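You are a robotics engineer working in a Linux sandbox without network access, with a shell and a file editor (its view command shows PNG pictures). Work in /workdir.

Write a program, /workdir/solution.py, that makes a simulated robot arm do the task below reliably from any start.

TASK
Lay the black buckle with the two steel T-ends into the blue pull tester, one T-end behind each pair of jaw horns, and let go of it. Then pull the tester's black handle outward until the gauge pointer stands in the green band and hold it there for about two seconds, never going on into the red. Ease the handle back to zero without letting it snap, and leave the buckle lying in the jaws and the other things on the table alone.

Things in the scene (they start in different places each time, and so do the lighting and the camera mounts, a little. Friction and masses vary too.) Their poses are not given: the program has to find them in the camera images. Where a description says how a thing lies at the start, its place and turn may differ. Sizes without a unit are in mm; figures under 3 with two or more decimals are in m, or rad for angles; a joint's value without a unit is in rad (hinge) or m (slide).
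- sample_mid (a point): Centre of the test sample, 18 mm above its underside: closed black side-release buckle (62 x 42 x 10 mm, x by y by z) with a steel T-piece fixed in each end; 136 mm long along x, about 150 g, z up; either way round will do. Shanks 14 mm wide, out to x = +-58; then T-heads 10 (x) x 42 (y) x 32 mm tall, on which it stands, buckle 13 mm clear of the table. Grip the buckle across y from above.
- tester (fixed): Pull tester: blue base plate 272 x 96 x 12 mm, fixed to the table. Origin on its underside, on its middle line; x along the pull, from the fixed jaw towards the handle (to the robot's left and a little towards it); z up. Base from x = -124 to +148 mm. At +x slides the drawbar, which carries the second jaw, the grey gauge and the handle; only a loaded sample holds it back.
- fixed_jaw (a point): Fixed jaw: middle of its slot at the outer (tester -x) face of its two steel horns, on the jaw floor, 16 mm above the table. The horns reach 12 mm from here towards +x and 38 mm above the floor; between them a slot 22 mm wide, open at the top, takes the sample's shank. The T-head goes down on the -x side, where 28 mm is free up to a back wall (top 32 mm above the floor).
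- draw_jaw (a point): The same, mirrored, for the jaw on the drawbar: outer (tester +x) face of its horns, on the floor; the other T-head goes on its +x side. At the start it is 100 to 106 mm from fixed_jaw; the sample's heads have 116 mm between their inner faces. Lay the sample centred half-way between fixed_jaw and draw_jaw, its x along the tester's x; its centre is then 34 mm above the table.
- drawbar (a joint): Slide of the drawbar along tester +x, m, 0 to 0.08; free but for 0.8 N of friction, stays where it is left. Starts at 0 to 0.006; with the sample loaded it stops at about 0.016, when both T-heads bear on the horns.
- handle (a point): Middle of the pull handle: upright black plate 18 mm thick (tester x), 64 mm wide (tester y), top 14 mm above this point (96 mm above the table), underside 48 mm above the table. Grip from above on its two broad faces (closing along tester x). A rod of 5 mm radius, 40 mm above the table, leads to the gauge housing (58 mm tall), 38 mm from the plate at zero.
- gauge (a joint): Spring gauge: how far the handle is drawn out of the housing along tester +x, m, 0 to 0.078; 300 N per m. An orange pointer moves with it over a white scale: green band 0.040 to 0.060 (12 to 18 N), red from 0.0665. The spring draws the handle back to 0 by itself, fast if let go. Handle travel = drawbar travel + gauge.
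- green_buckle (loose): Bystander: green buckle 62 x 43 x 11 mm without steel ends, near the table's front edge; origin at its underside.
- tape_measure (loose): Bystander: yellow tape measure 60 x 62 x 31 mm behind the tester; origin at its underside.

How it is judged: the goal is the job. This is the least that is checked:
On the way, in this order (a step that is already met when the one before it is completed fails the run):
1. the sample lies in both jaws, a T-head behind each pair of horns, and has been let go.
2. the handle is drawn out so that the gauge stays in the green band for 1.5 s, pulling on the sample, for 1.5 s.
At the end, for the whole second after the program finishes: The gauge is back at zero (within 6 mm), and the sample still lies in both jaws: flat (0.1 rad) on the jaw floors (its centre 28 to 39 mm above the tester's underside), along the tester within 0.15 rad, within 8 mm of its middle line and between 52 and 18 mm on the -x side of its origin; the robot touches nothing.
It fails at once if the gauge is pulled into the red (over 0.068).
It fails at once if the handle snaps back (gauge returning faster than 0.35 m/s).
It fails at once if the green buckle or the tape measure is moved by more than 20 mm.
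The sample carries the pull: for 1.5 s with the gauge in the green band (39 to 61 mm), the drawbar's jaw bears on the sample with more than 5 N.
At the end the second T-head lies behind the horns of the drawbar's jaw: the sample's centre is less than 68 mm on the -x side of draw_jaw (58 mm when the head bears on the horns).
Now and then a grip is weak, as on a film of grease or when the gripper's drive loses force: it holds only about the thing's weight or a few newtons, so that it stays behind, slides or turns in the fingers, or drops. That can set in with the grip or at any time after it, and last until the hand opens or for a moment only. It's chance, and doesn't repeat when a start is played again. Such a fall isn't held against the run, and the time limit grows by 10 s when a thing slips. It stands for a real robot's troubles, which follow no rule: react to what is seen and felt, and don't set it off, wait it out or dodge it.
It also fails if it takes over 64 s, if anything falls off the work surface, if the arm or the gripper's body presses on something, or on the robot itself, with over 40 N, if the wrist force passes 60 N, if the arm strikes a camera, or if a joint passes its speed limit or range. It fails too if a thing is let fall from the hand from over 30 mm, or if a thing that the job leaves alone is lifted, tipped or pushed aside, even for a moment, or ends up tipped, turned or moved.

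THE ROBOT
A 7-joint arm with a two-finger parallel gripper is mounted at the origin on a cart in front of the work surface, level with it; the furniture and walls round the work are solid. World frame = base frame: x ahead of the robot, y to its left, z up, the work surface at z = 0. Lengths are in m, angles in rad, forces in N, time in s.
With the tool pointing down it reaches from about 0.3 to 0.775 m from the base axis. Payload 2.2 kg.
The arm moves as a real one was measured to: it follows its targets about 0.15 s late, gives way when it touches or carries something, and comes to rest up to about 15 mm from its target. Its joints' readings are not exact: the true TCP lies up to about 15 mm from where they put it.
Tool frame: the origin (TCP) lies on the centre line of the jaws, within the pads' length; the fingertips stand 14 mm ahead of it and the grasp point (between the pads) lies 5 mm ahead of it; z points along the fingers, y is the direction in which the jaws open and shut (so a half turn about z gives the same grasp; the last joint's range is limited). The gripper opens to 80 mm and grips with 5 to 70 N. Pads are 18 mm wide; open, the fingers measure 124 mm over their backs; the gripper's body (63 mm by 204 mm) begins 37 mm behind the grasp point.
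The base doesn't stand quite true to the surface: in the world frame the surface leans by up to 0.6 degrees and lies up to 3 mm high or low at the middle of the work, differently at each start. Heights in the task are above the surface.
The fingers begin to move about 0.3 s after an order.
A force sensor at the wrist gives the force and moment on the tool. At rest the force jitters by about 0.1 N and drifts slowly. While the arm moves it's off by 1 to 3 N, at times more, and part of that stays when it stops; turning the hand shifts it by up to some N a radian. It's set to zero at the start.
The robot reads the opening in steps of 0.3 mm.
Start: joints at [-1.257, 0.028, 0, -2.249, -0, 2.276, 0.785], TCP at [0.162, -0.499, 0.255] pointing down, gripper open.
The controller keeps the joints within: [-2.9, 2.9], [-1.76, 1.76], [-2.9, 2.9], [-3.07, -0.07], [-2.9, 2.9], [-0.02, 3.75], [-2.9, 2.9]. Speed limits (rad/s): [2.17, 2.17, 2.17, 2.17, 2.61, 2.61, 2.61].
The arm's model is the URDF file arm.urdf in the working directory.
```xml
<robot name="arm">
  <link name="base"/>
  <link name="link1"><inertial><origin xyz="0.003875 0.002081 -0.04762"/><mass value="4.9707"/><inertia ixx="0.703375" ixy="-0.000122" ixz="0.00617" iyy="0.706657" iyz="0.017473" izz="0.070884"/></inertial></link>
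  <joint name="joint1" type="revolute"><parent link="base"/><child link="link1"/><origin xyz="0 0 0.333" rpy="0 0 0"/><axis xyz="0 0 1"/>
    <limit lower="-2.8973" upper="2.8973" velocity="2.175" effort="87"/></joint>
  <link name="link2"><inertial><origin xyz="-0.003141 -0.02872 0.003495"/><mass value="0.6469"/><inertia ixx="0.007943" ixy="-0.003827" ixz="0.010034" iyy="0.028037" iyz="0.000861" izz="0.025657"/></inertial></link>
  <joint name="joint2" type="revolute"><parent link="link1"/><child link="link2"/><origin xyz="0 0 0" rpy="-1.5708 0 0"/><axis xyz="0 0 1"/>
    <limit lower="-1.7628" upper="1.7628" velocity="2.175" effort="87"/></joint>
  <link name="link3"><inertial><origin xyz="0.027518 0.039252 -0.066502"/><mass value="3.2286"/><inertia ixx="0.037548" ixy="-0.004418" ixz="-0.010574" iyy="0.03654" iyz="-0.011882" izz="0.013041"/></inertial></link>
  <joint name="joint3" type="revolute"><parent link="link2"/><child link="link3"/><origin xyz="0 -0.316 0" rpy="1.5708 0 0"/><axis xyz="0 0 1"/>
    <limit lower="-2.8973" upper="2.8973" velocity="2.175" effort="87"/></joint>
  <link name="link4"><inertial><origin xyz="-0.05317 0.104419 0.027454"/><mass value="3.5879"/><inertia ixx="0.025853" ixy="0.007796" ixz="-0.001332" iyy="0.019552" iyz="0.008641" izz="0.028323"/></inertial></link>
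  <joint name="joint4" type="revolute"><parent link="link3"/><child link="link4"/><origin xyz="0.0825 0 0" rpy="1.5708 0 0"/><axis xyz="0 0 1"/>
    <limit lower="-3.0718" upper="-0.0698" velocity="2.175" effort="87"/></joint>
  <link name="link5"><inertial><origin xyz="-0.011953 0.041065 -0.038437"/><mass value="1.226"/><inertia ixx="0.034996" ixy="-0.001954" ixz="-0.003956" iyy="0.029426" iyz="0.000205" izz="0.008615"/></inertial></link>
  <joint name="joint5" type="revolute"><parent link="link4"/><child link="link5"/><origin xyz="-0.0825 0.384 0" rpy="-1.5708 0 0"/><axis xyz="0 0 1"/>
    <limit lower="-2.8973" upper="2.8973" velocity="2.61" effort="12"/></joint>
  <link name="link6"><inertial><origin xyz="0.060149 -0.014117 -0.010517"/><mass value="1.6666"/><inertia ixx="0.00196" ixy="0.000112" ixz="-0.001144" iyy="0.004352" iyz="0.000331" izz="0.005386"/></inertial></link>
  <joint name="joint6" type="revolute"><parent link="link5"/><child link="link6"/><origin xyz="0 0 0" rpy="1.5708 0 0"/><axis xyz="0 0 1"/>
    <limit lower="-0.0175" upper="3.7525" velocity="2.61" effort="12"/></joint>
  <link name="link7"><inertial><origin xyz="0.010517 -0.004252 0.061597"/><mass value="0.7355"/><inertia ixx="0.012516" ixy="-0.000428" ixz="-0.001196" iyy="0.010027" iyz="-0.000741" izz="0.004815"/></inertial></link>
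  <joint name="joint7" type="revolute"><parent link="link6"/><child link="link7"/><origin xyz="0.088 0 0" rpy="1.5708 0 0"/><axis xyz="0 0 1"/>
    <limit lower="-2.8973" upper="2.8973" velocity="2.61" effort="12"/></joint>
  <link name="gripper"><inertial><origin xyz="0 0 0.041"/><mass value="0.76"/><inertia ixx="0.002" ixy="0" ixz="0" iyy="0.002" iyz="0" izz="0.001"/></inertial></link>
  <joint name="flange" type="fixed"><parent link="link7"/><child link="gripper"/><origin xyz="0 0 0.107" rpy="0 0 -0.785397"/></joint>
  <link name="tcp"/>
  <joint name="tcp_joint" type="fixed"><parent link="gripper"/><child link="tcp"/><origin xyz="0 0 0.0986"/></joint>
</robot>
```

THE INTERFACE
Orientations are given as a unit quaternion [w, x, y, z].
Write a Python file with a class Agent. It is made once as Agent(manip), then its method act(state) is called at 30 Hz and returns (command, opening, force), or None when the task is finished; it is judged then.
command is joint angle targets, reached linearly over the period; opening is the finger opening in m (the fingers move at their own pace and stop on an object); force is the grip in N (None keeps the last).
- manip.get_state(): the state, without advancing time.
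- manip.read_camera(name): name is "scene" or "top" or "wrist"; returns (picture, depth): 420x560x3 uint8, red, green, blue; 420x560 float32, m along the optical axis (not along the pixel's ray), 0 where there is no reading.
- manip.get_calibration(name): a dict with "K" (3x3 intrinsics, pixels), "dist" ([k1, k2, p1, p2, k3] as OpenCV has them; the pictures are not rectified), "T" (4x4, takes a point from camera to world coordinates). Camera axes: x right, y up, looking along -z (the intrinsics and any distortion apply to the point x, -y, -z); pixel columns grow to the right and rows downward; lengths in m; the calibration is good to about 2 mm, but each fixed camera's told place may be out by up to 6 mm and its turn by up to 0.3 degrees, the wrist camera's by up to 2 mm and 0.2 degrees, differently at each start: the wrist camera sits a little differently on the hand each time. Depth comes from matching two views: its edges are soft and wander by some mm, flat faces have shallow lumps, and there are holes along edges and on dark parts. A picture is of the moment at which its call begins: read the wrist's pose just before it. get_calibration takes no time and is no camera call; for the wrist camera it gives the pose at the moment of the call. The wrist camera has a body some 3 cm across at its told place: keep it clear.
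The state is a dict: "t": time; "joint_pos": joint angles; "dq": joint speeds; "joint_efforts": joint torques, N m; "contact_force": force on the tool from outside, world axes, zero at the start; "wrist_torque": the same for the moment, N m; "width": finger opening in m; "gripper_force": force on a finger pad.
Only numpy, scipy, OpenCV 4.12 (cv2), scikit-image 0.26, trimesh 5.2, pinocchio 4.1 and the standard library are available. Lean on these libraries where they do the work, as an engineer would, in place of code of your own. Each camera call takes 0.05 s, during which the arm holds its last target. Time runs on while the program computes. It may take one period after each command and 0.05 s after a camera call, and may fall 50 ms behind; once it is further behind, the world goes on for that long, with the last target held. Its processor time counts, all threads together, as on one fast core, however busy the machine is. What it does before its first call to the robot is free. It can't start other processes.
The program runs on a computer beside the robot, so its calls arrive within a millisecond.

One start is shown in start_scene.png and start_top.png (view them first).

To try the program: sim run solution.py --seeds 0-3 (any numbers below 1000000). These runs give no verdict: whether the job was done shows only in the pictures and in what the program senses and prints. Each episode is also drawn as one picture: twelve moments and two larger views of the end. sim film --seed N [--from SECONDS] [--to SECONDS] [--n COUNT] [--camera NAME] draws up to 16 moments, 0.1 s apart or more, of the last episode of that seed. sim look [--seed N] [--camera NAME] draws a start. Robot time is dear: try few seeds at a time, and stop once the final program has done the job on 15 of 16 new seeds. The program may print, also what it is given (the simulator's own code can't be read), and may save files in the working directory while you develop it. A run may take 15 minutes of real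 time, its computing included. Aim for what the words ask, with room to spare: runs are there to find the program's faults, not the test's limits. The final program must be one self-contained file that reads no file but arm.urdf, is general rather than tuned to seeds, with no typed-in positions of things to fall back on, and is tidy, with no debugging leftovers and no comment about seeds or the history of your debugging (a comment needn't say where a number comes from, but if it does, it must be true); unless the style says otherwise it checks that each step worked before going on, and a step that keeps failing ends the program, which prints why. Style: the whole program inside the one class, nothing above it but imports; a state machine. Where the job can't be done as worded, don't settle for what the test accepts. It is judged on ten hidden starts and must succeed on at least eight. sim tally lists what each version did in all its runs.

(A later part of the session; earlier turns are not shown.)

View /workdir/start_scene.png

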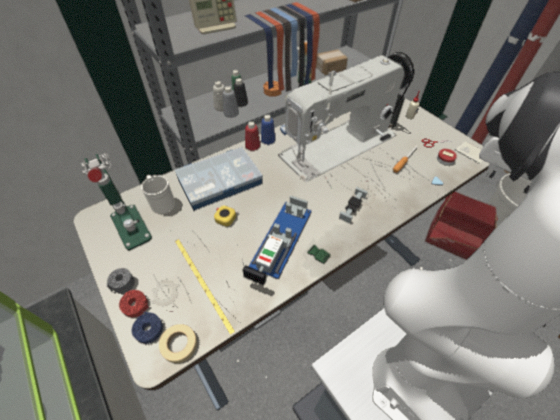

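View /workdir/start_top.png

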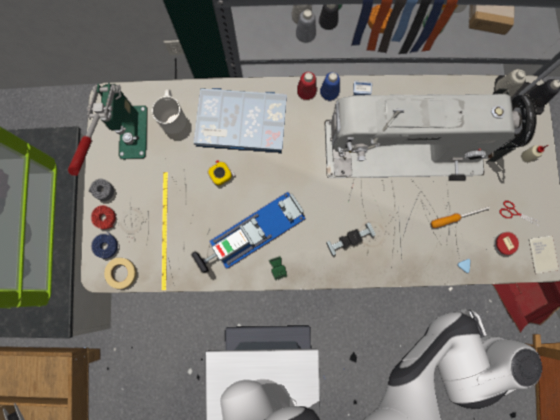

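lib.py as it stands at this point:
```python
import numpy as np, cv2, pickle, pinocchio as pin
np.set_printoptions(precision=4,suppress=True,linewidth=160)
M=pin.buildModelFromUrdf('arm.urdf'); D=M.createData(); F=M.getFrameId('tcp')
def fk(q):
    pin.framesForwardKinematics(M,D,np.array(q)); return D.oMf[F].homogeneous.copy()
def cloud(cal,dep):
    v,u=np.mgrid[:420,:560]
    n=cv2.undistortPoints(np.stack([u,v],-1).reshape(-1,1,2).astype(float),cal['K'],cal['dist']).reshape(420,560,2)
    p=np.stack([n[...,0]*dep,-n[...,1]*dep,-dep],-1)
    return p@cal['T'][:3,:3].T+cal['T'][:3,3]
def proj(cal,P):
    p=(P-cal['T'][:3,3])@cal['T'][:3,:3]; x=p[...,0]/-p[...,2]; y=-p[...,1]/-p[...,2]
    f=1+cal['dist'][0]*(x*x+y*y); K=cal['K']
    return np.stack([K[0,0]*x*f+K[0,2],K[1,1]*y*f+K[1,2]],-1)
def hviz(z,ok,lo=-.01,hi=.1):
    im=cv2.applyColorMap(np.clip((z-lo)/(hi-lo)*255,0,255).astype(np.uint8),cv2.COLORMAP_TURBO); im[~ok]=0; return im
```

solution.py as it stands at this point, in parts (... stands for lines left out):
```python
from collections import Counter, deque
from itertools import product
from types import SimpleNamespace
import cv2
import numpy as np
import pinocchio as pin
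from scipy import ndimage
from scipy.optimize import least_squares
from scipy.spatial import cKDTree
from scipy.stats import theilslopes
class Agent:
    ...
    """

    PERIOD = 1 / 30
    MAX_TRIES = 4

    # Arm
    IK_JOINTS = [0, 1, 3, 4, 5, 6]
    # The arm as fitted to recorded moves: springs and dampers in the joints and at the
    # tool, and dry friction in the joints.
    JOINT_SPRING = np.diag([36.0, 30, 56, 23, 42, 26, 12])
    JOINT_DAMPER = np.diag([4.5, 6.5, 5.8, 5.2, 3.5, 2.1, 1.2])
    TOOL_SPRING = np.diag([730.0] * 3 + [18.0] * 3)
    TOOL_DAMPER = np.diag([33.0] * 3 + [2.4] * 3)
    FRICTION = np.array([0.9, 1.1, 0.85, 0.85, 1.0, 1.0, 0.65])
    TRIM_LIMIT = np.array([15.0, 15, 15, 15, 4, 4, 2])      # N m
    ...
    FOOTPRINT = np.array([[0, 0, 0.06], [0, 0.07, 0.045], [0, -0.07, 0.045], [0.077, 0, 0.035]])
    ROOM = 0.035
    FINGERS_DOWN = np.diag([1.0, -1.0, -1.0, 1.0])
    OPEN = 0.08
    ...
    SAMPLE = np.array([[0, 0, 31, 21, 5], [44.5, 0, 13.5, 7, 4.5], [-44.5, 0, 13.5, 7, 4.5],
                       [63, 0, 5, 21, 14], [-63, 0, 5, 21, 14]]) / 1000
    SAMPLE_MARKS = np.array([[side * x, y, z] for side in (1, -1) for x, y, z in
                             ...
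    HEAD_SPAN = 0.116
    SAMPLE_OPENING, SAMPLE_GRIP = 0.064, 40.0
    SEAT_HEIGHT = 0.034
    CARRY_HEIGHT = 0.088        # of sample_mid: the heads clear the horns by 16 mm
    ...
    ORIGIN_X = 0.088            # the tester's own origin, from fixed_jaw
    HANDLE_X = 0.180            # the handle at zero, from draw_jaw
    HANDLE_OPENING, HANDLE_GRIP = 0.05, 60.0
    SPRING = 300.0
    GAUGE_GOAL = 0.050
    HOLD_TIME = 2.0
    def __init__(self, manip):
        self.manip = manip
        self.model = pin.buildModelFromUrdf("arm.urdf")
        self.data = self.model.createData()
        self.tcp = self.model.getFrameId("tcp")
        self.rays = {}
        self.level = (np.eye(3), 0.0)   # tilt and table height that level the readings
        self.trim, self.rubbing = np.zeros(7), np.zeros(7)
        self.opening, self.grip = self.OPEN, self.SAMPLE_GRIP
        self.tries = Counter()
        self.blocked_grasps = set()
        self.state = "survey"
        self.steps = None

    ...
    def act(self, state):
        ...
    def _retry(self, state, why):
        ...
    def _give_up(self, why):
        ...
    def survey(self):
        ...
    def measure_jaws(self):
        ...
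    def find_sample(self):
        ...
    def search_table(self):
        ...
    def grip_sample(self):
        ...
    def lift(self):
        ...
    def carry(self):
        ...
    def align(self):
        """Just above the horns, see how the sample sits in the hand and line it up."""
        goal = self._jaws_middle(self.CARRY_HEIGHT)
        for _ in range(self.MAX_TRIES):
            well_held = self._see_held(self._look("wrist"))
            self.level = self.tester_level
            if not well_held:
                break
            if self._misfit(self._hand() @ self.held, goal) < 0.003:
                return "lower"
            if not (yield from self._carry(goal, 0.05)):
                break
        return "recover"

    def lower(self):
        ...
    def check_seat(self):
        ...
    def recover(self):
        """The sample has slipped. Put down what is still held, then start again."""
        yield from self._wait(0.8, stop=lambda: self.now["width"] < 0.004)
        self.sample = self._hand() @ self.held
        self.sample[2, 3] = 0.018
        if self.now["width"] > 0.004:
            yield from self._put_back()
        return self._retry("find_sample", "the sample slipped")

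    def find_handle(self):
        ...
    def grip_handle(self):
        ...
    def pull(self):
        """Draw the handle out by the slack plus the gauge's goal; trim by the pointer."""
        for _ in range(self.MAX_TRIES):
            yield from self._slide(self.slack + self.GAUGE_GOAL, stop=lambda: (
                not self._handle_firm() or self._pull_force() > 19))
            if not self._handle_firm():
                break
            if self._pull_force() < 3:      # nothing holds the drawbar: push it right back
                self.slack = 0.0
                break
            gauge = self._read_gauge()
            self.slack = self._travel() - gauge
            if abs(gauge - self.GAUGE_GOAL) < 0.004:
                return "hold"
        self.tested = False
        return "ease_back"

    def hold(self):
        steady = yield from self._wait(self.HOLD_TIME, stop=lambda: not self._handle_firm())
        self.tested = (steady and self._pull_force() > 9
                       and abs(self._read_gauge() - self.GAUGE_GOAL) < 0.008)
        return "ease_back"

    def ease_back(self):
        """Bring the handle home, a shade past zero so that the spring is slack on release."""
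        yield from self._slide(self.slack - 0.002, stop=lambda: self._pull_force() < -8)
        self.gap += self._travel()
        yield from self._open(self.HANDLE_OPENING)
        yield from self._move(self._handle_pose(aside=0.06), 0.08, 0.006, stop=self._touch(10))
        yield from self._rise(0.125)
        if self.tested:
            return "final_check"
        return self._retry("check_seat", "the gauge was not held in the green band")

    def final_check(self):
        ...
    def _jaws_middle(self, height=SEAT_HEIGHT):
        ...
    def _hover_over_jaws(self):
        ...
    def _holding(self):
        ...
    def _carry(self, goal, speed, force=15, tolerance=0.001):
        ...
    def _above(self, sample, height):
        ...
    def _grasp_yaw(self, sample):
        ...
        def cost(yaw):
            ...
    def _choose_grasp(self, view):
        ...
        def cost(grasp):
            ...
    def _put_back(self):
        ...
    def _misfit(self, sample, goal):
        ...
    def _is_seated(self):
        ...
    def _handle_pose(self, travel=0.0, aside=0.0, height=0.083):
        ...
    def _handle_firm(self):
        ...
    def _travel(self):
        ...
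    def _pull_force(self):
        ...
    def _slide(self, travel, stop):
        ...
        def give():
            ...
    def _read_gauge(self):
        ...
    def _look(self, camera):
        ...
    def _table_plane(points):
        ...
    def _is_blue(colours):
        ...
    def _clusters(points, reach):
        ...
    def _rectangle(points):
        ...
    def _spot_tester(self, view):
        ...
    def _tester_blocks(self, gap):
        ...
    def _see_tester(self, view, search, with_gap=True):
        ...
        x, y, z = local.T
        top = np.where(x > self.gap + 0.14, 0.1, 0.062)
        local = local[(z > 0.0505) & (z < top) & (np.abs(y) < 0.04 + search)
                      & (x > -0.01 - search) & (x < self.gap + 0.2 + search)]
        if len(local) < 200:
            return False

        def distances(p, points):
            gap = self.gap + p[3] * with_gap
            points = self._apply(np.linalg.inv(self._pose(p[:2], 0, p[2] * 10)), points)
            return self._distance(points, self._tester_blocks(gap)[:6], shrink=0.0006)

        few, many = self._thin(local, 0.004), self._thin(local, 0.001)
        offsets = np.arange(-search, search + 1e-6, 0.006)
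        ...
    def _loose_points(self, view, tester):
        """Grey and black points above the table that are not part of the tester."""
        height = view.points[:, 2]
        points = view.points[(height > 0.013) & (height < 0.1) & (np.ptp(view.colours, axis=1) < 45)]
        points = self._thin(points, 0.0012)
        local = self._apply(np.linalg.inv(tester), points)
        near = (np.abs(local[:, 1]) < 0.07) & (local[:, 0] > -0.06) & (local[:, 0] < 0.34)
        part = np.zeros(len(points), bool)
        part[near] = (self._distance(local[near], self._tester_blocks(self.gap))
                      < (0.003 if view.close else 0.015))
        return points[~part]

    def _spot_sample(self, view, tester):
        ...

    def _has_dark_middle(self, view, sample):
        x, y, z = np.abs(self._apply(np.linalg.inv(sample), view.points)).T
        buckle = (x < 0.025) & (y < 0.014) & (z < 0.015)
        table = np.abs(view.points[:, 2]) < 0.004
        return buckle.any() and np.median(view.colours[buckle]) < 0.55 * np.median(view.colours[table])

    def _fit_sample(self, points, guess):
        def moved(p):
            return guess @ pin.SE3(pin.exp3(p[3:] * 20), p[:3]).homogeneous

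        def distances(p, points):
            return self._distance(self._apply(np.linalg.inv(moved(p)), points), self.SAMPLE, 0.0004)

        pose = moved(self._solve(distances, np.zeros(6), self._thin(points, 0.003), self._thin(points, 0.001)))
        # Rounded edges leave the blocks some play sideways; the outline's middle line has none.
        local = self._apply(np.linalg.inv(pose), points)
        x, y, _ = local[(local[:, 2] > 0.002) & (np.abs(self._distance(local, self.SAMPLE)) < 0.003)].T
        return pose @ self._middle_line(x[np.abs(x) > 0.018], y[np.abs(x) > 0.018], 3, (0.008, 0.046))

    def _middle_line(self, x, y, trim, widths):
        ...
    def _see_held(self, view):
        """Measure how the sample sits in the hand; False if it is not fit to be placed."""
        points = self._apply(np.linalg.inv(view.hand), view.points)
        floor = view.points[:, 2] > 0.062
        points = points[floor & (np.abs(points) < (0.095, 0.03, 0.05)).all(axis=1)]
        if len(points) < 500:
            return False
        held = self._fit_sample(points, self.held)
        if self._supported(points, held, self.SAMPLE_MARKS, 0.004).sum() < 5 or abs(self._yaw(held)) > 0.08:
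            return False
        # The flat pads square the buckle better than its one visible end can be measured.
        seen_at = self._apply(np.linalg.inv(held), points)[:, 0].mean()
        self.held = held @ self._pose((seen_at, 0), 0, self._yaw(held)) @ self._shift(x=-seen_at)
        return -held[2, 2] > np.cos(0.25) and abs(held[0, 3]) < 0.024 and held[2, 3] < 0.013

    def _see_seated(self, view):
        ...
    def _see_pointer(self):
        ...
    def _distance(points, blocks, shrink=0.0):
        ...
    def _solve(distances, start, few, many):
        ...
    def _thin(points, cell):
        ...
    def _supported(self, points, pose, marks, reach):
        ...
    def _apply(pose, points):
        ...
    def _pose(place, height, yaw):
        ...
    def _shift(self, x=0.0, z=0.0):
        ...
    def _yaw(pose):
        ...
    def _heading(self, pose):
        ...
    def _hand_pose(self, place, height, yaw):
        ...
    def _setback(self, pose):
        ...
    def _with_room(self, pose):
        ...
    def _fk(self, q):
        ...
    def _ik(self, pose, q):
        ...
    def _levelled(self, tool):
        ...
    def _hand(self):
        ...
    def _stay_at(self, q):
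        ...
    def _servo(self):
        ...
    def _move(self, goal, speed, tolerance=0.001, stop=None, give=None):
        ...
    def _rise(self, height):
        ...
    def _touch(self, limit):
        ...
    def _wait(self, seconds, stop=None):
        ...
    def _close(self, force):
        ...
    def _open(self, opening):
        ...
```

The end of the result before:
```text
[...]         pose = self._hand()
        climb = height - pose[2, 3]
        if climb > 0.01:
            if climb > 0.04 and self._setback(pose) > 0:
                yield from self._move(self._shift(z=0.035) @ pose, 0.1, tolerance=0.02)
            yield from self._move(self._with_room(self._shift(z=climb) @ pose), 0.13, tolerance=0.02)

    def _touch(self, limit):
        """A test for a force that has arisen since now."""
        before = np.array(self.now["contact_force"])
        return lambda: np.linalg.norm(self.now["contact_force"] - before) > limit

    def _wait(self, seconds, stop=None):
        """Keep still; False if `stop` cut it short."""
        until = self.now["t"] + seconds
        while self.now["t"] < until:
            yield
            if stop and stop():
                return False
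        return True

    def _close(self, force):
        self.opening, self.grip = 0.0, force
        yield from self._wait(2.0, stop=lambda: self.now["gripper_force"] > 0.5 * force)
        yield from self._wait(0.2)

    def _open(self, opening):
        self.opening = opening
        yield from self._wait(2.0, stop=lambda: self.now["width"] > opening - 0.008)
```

```bash
cd /workdir; python3 - <<'E'
s=open('solution.py').read()
def rep(a,b):
    global s
    assert s.count(a)==1,a
    s=s.replace(a,b)
def between(a,b,new):
    global s
    i=s.index(a); j=s.index(b,i); s=s[:i]+new+s[j:]
rep('''    # The arm as fitted to recorded moves: springs and dampers in the joints and at the
    # tool, and dry friction in the joints.''','''    # A rough model of how the arm follows its targets: springs and dampers in the joints
    # and at the tool, and dry friction in the joints.''')
between("        self.rays = {}","    # ------",'''        self.state, self.steps = "survey", None
        self.tries = Counter()
        self.now = None                             # the robot's latest state

        self.q_ref = self.q_past = self.home = None
        self.trim, self.rubbing = np.zeros(7), np.zeros(7)
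        self.opening, self.grip = self.OPEN, self.SAMPLE_GRIP
        self.grip_width = self.force_zero = None

        self.rays = {}
        self.level = (np.eye(3), 0.0)               # tilt and table height that level the readings
        self.top_level = self.tester_level = None   # the same for the top camera, and at the tester
        self.tall = None                            # ground plan of the things the hand could strike
        self.tester = self.tester_top = None        # as the wrist camera and the top camera see it
        self.gap = None                             # from fixed_jaw to draw_jaw
        self.slack = None                           # handle travel before the gauge begins to move
        self.sample = self.held = None              # its pose, and its pose in the hand
        self.free_place = None                      # where it last lay on the table
        self.grasp, self.blocked_grasps = None, set()
        self.tested = False

''')
between("            bow[0] = ","        duration",'''            need = max(self._setback(self._pose((origin + u * way)[:2], 0, self._yaw(start) + u * turn))
                       / (u * (1 - u)) for u in np.linspace(0.15, 0.85, 8))
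            bow[0] = -min(need, 0.45)
''')
rep('''        yield from self._slide(self.slack - 0.002, stop=lambda: self._pull_force() < -8)
''','''        for _ in range(self.MAX_TRIES):
            yield from self._slide(self.slack - 0.002, stop=lambda: self._pull_force() < -8)
            if self._pull_force() < 2.5:
                break
            self.slack = max(self.slack - 0.005, 0.0)
''')
rep('''        self.tested = False
        return "ease_back"''','''        return "ease_back"''')
between("    def hold(self)","    def ease_back",'''    def hold(self):
        if (yield from self._wait(self.HOLD_TIME, stop=lambda: not self._handle_firm())):
            gauge, force = self._read_gauge(), self._pull_force()
            self.tested = abs(gauge - self.GAUGE_GOAL) < 0.008 and force > 9
            print(f"{self.now['t']:.1f} s: held at {gauge * 1000:.0f} mm, {force:.1f} N")
        return "ease_back"

''')
rep('''        """The sample has slipped. Put down what is still held, then start again."""''','''        """The sample has slipped or is badly held. Put down what is still held and start again."""''')
rep('"the sample slipped")','"the sample slipped or is badly held")')
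rep('''        points = view.points[(height > 0.013) & (height < 0.1) & (np.ptp(view.colours, axis=1) < 45)]
        points = self._thin(points, 0.0012)
''','''        red, green, blue = view.colours.T
        grey = (np.ptp(view.colours, axis=1) < 45) & (green < np.maximum(red, blue) + 12)
        points = self._thin(view.points[(height > 0.013) & (height < 0.1) & grey], 0.0012)
''')
rep('''        floor = view.points[:, 2] > 0.062
        points = points[floor &''','''        above_horns = view.points[:, 2] > 0.062
        points = points[above_horns &''')
rep('''        if len(points) < 500:''','''        if len(points) < 500:''')
rep('''        def distances(p, points):
            gap = self.gap''','''        def distances(p, points):       # p: shift in x and y, turn / 10, change of the gap
            gap = self.gap''')
rep('''    def _fit_sample(self, points, guess):
        def moved(p):
''','''    def _fit_sample(self, points, guess):
        """The sample's pose from points on it."""
        def moved(p):                   # p: shift, and rotation vector / 20
''')
open('solution.py','w').write(s)
E
cat solution.py wrap.txt > dev.py; sim run dev.py --seeds 13,1,12; python3 clr.py 3
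python3 - <<'E'
from lib import *
import glob
for fn in sorted(glob.glob('logs/*'))[-3:]:
    log,sh=pickle.load(open(fn,'rb')); L=np.array([[.572,.375,.412],[.6,.378,.403],[.63,.378,.385],[.66,.38,.36]]); best=(9,)
    for l in log:
        T=fk(l[0]['joint_pos']); p=(L-T[:3,3])@T[:3,:3]; d=np.hypot(np.maximum(np.hypot(p[:,0],p[:,1])-.045,0),np.maximum(-p[:,2]-.282,0)).min()-.012; best=min(best,(d,l[1]))
    print(fn,best)
E
```

```text
seed 13: ran (33.08 s, 0.08 s of it while the program computed)
  peaks (forces smoothed over 0.04 s; joint_speed as a share of its limit): {'wrist_N': 15.48, 'joint_speed': 0.64}
  printed:
    25.0 s: held at 48 mm, 14.1 N
    31.6 s: done, the sample was tested and lies in the jaws
    | survey@0.0 | measure_jaws@0.1 | find_sample@2.9 | grip_sample@4.2 | lift@6.9 held(True [1.2 1.3 3.3] [0.3 0.9 0. ] w42.3 mis298.1) | carry@7.7 held(True [1.3 1.2 3.4] [0.3 0.9 0. ] w42.3 mis1.2) | lower@9.5 | check_seat@12.1 seat(True [-2.2 -0.4 -0. ] [-0.1  0.2  0. ] gap103.3) | find_handle@13.5 | grip_handle@15.6 | pull@19.3 gauge(47.7 kin48.4 F13.9) | hold@23.0 gauge(47.9 kin49.1 F14.1) | ease_back@25.0 | final_check@30.4 seat(True [ 1.1 -1.3 -0. ] [ 0.1  0.2 -0.6] gap112.8) | done@31.6
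    logs/1799219119_2210.pkl
seed 1: ran (31.98 s)
  peaks (forces smoothed over 0.04 s; joint_speed as a share of its limit): {'wrist_N': 15.31, 'joint_speed': 0.65}
  printed:
    24.4 s: held at 50 mm, 15.3 N
    30.6 s: done, the sample was tested and lies in the jaws
    | survey@0.0 | measure_jaws@0.1 | find_sample@2.6 | grip_sample@3.9 | lift@6.6 held(True [ 0.3 -0.9  2. ] [-0.1 -0.5  0. ] w42.0 mis311.5) | carry@7.4 held(True [ 0.3 -0.8  2. ] [-0.1 -0.5  0. ] w42.0 mis1.1) | lower@9.3 | check_seat@11.6 seat(True [-0.2 -0.7  0. ] [-0.2 -0.2 -0.1] gap101.1) | find_handle@12.7 | grip_handle@14.8 | pull@18.1 gauge(46.0 kin47.4 F14.3) gauge(48.7 kin50.3 F15.0) | hold@22.3 gauge(49.7 kin51.2 F15.3) | ease_back@24.4 | final_check@29.6 seat(True [ 0.  -2.5 -0. ] [ 0.5 -0.3 -0.3] gap115.7) | done@30.6
    logs/1799219119_2209.pkl
seed 12: ran (31.79 s, 0.06 s of it while the program computed)
  peaks (forces smoothed over 0.04 s; joint_speed as a share of its limit): {'wrist_N': 16.8, 'joint_speed': 0.65}
  printed:
    24.2 s: held at 48 mm, 14.6 N
    30.4 s: done, the sample was tested and lies in the jaws
    | survey@0.0 | measure_jaws@0.1 | find_sample@2.5 | grip_sample@3.6 | lift@6.7 held(True [-2.4  0.4  3.6] [-0.4  1.  -0. ] w42.0 mis221.0) | carry@7.5 held(True [-2.4  0.4  3.6] [-0.3  0.9 -0. ] w42.0 mis1.9) | lower@9.0 | check_seat@11.5 seat(True [-1.4  1.7  0. ] [ 0.   0.1 -0.1] gap102.6) | find_handle@12.9 | grip_handle@15.0 | pull@18.3 gauge(46.7 kin47.7 F14.2) | hold@22.2 gauge(47.7 kin49.0 F14.6) | ease_back@24.2 | final_check@29.4 seat(True [-0.   0.  -0.1] [ 0.   0.2 -0.1] gap116.2) | done@30.4
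    logs/1799219119_2211.pkl
seed 1 drawn, picture: /workdir/pics/film_24_1.png
seed 12 drawn, picture: /workdir/pics/film_24_12.png
seed 13 drawn, picture: /workdir/pics/film_24_13.png
3 run
logs/1799219119_2209.pkl [('body', 75, 'carry'), ('cam', 161, 'carry'), ('wrist', 123, 'carry')] F 5.9 check_seat
logs/1799219119_2210.pkl [('body', 56, 'lift'), ('cam', 140, 'lift'), ('wrist', 101, 'lift')] F 4.7 measure_jaws
logs/1799219119_2211.pkl [('body', 23, 'grip_sample'), ('cam', 130, 'grip_sample'), ('wrist', 41, 'grip_sample')] F 4.1 measure_jaws
logs/1799219119_2209.pkl (np.float64(0.2214986458987977), 'ease_back')
logs/1799219119_2210.pkl (np.float64(0.013407409755453868), 'ease_back')
logs/1799219119_2211.pkl (np.float64(0.13704184063218833), 'ease_back')
```

```bash
cd /workdir; sim run solution.py --seeds 100-107
```

```text
seed 100: ran (32.15 s, 0.05 s of it while the program computed)
  peaks (forces smoothed over 0.04 s; joint_speed as a share of its limit): {'wrist_N': 15.3, 'joint_speed': 0.65}
  printed:
    24.6 s: held at 48 mm, 14.8 N
    30.8 s: done, the sample was tested and lies in the jaws
seed 101: ran (33.78 s, 0.05 s of it while the program computed)
  peaks (forces smoothed over 0.04 s; joint_speed as a share of its limit): {'wrist_N': 14.77, 'joint_speed': 0.65}
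  printed:
    26.2 s: held at 49 mm, 14.8 N
    32.4 s: done, the sample was tested and lies in the jaws
seed 102: ran (32.55 s, 0.05 s of it while the program computed)
  peaks (forces smoothed over 0.04 s; joint_speed as a share of its limit): {'wrist_N': 15.48, 'joint_speed': 0.64}
  printed:
    25.0 s: held at 48 mm, 14.4 N
    31.2 s: done, the sample was tested and lies in the jaws
seed 103: ran (32.34 s, 0.06 s of it while the program computed)
  peaks (forces smoothed over 0.04 s; joint_speed as a share of its limit): {'wrist_N': 15.34, 'joint_speed': 0.64}
  printed:
    24.7 s: held at 50 mm, 14.9 N
    31.0 s: done, the sample was tested and lies in the jaws
seed 104: ran (34.43 s)
  peaks (forces smoothed over 0.04 s; joint_speed as a share of its limit): {'wrist_N': 17.22, 'joint_speed': 0.64}
  printed:
    24.8 s: held at 49 mm, 14.9 N
    33.1 s: done, the sample was tested and lies in the jaws
seed 105: ran (32.33 s, 0.05 s of it while the program computed)
  peaks (forces smoothed over 0.04 s; joint_speed as a share of its limit): {'wrist_N': 16.44, 'joint_speed': 0.65}
  printed:
    24.7 s: held at 49 mm, 15.2 N
    31.0 s: done, the sample was tested and lies in the jaws
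seed 106: ran (33.47 s, 0.11 s of it while the program computed)
  peaks (forces smoothed over 0.04 s; joint_speed as a share of its limit): {'wrist_N': 14.71, 'joint_speed': 0.65}
  printed:
    25.9 s: held at 46 mm, 14.2 N
    32.1 s: done, the sample was tested and lies in the jaws
seed 107: ran (34.88 s)
  peaks (forces smoothed over 0.04 s; joint_speed as a share of its limit): {'wrist_N': 16.4, 'joint_speed': 0.64}
  printed:
    27.2 s: held at 50 mm, 15.0 N
    33.5 s: done, the sample was tested and lies in the jaws
seed 100 drawn, picture: /workdir/pics/film_32_100.png
seed 101 drawn, picture: /workdir/pics/film_32_101.png
seed 102 drawn, picture: /workdir/pics/film_32_102.png
seed 103 drawn, picture: /workdir/pics/film_32_103.png
seed 104 drawn, picture: /workdir/pics/film_32_104.png
seed 105 drawn, picture: /workdir/pics/film_32_105.png
seed 106 drawn, picture: /workdir/pics/film_32_106.png
seed 107 drawn, picture: /workdir/pics/film_32_107.png
8 run
```

```bash
cd /workdir; sim run solution.py --seeds 108-115; sim tally; sim film --seed 104 --from 24 --to 33 --n 16 --camera top
```

```text
seed 108: ran (33.45 s, 0.07 s of it while the program computed)
  peaks (forces smoothed over 0.04 s; joint_speed as a share of its limit): {'wrist_N': 16.99, 'joint_speed': 0.64}
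  printed:
    25.9 s: held at 50 mm, 15.1 N
    32.1 s: done, the sample was tested and lies in the jaws
seed 109: ran (31.53 s)
  peaks (forces smoothed over 0.04 s; joint_speed as a share of its limit): {'wrist_N': 15.24, 'joint_speed': 0.65}
  printed:
    24.0 s: held at 48 mm, 14.1 N
    30.2 s: done, the sample was tested and lies in the jaws
seed 110: ran (34.6 s)
  peaks (forces smoothed over 0.04 s; joint_speed as a share of its limit): {'wrist_N': 15.26, 'joint_speed': 0.64}
  printed:
    27.0 s: held at 48 mm, 14.1 N
    33.2 s: done, the sample was tested and lies in the jaws
seed 111: ran (31.4 s)
  peaks (forces smoothed over 0.04 s; joint_speed as a share of its limit): {'wrist_N': 15.34, 'joint_speed': 0.65}
  printed:
    23.9 s: held at 48 mm, 14.3 N
    30.1 s: done, the sample was tested and lies in the jaws
seed 112: ran (32.33 s, 0.07 s of it while the program computed)
  peaks (forces smoothed over 0.04 s; joint_speed as a share of its limit): {'wrist_N': 14.8, 'joint_speed': 0.65}
  printed:
    24.8 s: held at 47 mm, 14.4 N
    31.0 s: done, the sample was tested and lies in the jaws
seed 113: ran (31.85 s, 0.12 s of it while the program computed)
  peaks (forces smoothed over 0.04 s; joint_speed as a share of its limit): {'wrist_N': 14.22, 'joint_speed': 0.65}
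  printed:
    24.3 s: held at 48 mm, 14.1 N
    30.5 s: done, the sample was tested and lies in the jaws
seed 114: ran (35.88 s, 0.1 s of it while the program computed)
  peaks (forces smoothed over 0.04 s; joint_speed as a share of its limit): {'wrist_N': 19.94, 'joint_speed': 0.65}
  printed:
    27.1 s: held at 50 mm, 14.7 N
    34.5 s: done, the sample was tested and lies in the jaws
seed 115: ran (37.37 s)
  peaks (forces smoothed over 0.04 s; joint_speed as a share of its limit): {'wrist_N': 15.36, 'joint_speed': 0.65}
  printed:
    7.8 s: the sample slipped or is badly held; going on with find_sample
    29.8 s: held at 50 mm, 15.1 N
    36.0 s: done, the sample was tested and lies in the jaws
seed 108 drawn, picture: /workdir/pics/film_40_108.png
seed 109 drawn, picture: /workdir/pics/film_40_109.png
seed 110 drawn, picture: /workdir/pics/film_40_110.png
seed 111 drawn, picture: /workdir/pics/film_40_111.png
seed 112 drawn, picture: /workdir/pics/film_40_112.png
seed 113 drawn, picture: /workdir/pics/film_40_113.png
seed 114 drawn, picture: /workdir/pics/film_40_114.png
seed 115 drawn, picture: /workdir/pics/film_40_115.png
8 run
versions 1-3: 3 runs
version 4, dev.py: 1 runs, on seeds 1; peak wrist force 16 N, highest fall 0 mm, largest shift of a thing to be left alone 0 mm
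version 5, dev.py: 6 runs, on seeds 2-7; peak wrist force 16 N, highest fall 0 mm, largest shift of a thing to be left alone 0 mm
version 6, dev.py: 4 runs, on seeds 3,6-8; peak wrist force 16 N, highest fall 0 mm, largest shift of a thing to be left alone 0 mm
version 7, dev_9.py: 1 runs, on seeds 9; peak wrist force 20 N, highest fall 31 mm, largest shift of a thing to be left alone 0 mm
version 8, dev_10.py: 1 runs, on seeds 10; peak wrist force 15 N, highest fall 10 mm, largest shift of a thing to be left alone 0 mm
version 9, dev_11.py: 1 runs, on seeds 11; peak wrist force 16 N, highest fall 36 mm, largest shift of a thing to be left alone 0 mm
version 10, dev_9.py: 1 runs, on seeds 9; peak wrist force 16 N, highest fall 31 mm, largest shift of a thing to be left alone 0 mm
version 11, dev_12.py: 1 runs, on seeds 12; peak wrist force 16 N, highest fall 10 mm, largest shift of a thing to be left alone 0 mm
version 12, dev_13.py: 1 runs, on seeds 13; peak wrist force 15 N, highest fall 34 mm, largest shift of a thing to be left alone 0 mm
version 13, dev_h.py: 1 runs, on seeds 14; peak wrist force 15 N, highest fall 0 mm, largest shift of a thing to be left alone 0 mm
version 14, dev.py: 3 runs, on seeds 1,12-13; peak wrist force 17 N, highest fall 0 mm, largest shift of a thing to be left alone 0 mm
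version 15, solution.py as it stands: 16 runs, on seeds 100-115; peak wrist force 20 N, highest fall 0 mm, largest shift of a thing to be left alone 0 mm
picture: /workdir/pics/part_6_104.png
```

```bash
cd /workdir; python3 -c "
import cv2,numpy as np,glob
f=sorted(glob.glob('pics/film_32_1*.png')+glob.glob('pics/film_40_1*.png'),key=lambda s:s[-7:])
t=[cv2.imread(x)[675:1025,:600] for x in f]
cv2.imwrite('m.png',cv2.resize(np.vstack([np.hstack(t[i:i+4]) for i in range(0,16,4)]),None,fx=.85,fy=.85))"
sim film --seed 114 --from 20 --to 33.5 --n 16 --camera wrist
```

View /workdir/m.png

View /workdir/pics/part_6_104.png

View /workdir/pics/part_7_114.png

```text
picture: /workdir/pics/part_7_114.png
```

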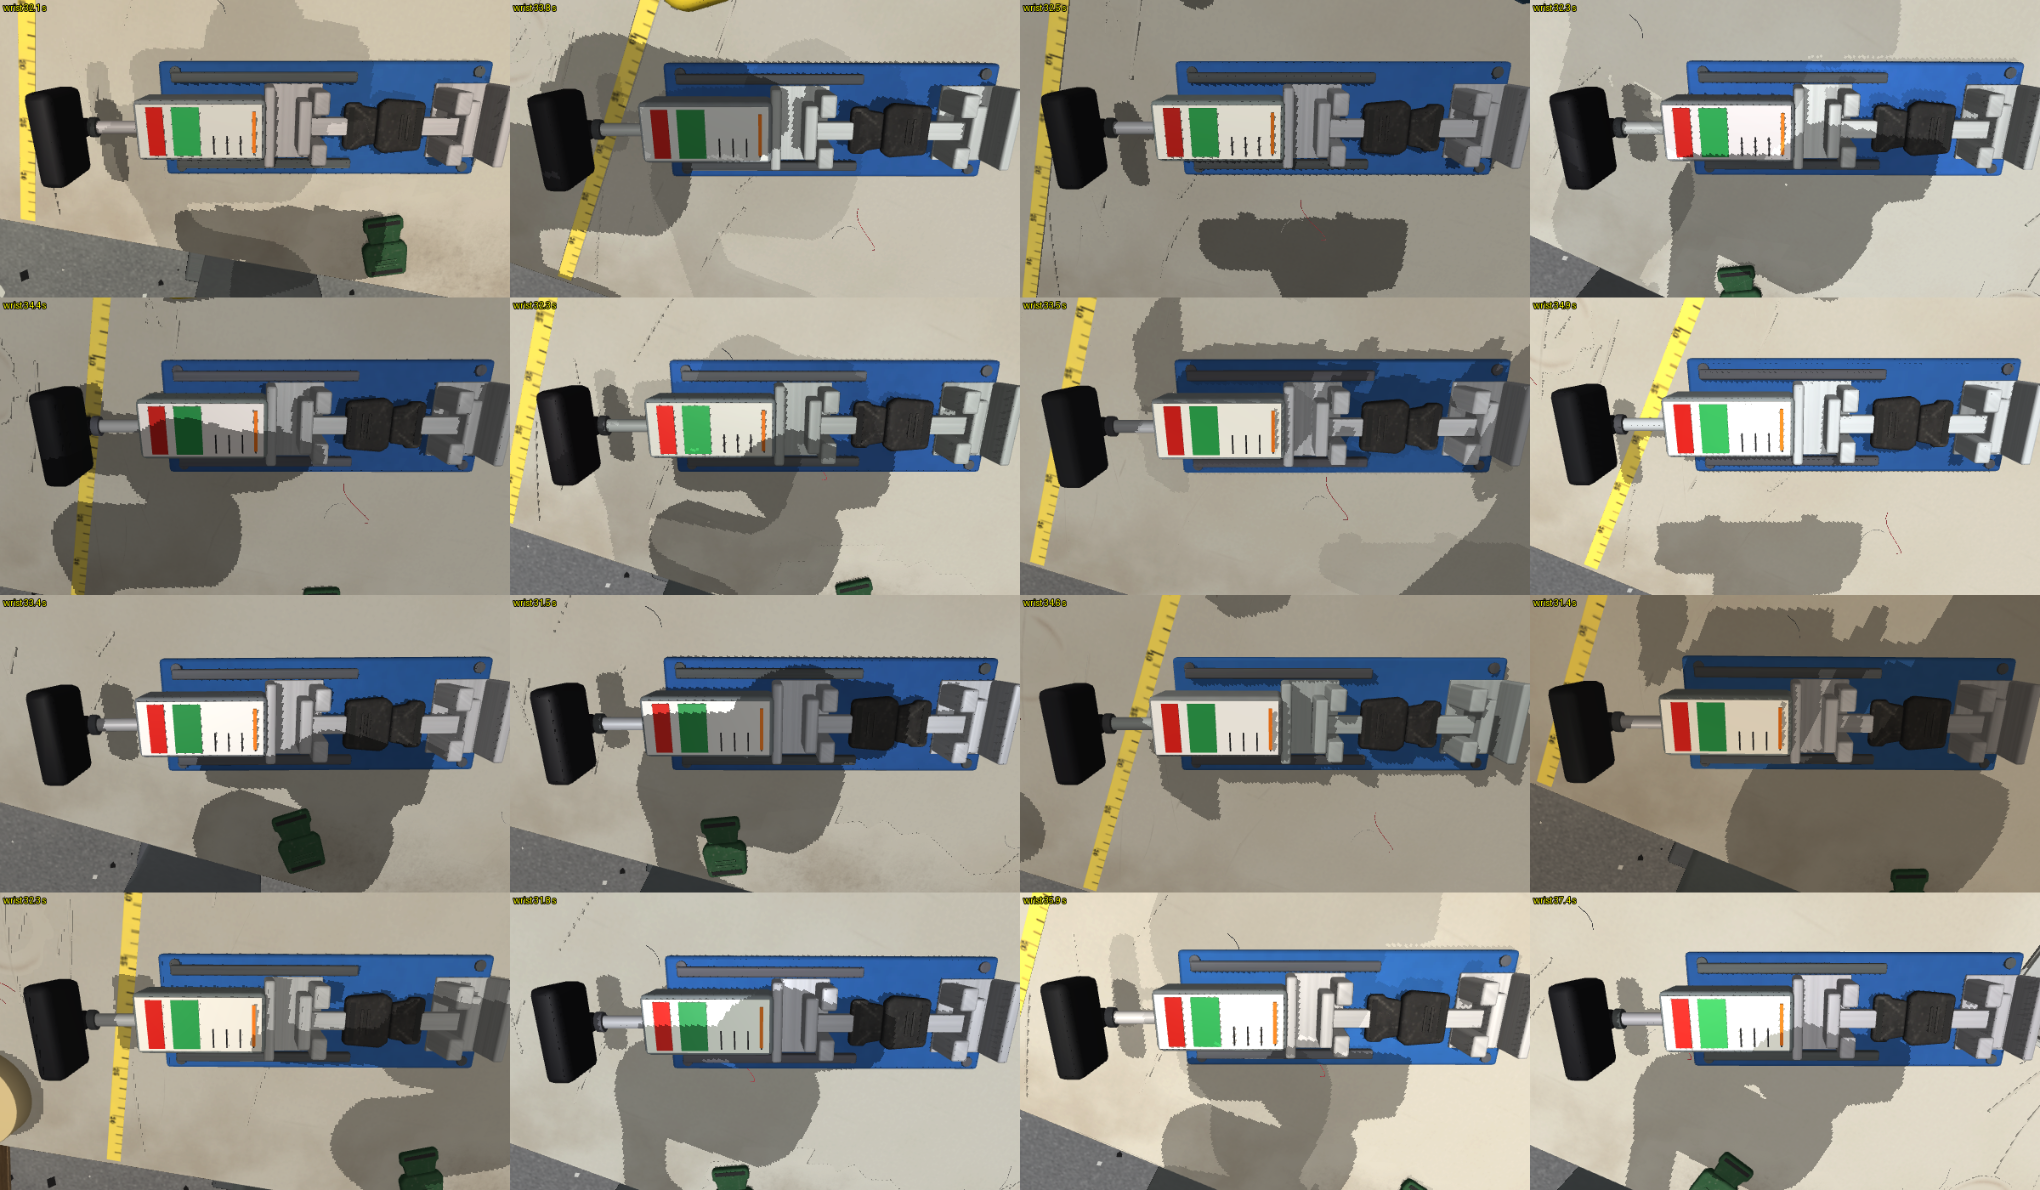

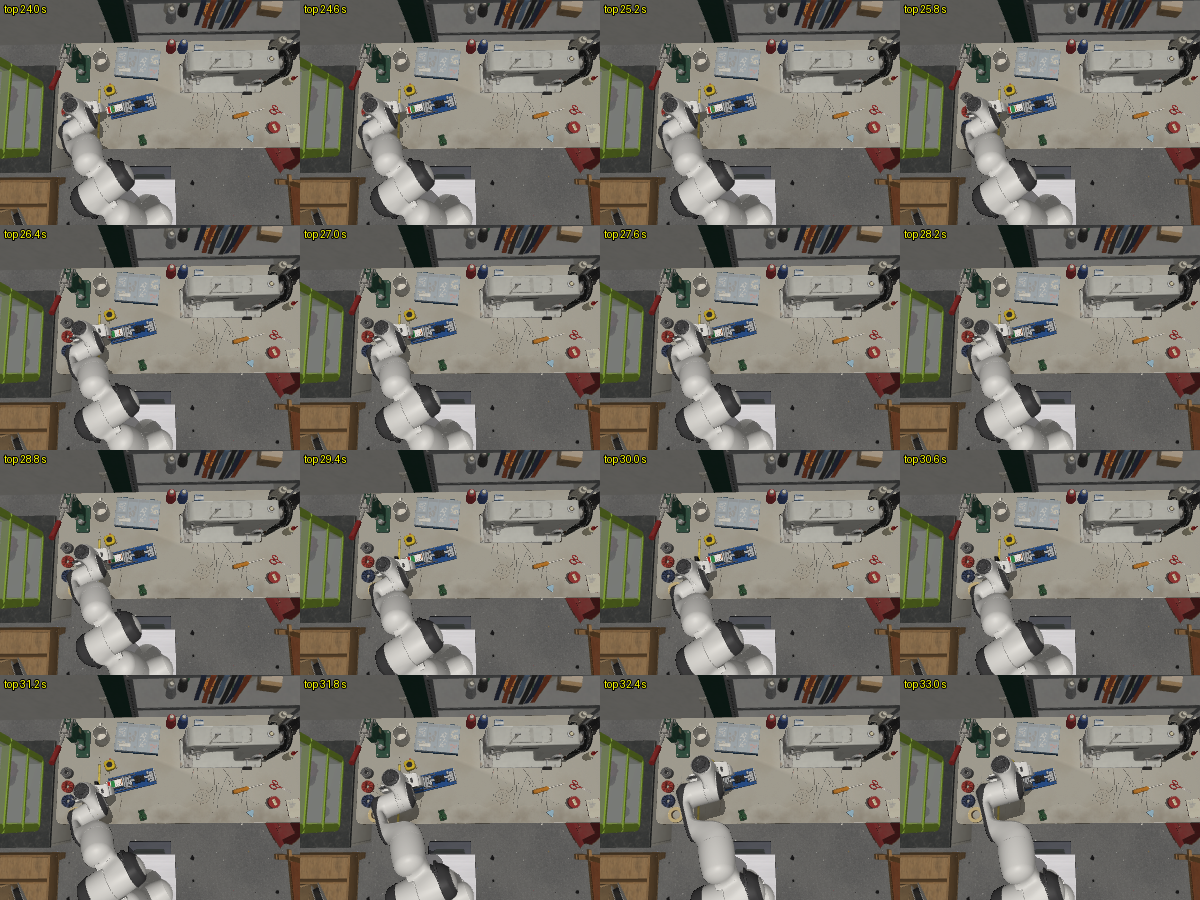

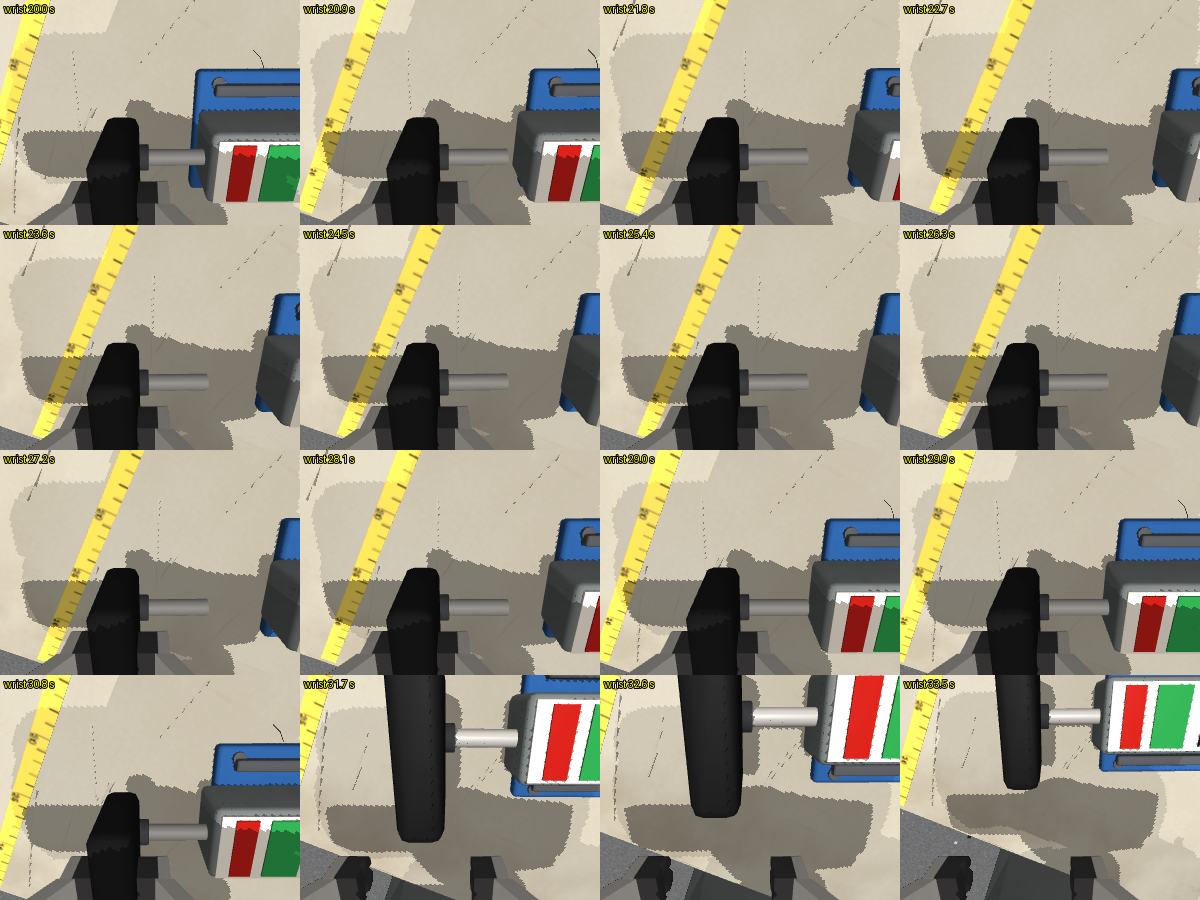

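```bash
cd /workdir; rm -rf dev*.py probe*.py a[0-9].py cl.py clr.py id*.py off.py plot.py replay.py tr.py lib.py *.txt *.pkl arm.npy m.png m2.png logs __pycache__; ls; grep -n -i "seed\|debug\|open(\"\|pickle" solution.py; wc -l solution.py; sim tally | tail -1
```

```text
arm.urdf
pics
solution.py
start_scene.png
start_top.png
861 solution.py
version 15, solution.py as it stands: 16 runs, on seeds 100-115; peak wrist force 20 N, highest fall 0 mm, largest shift of a thing to be left alone 0 mm
```

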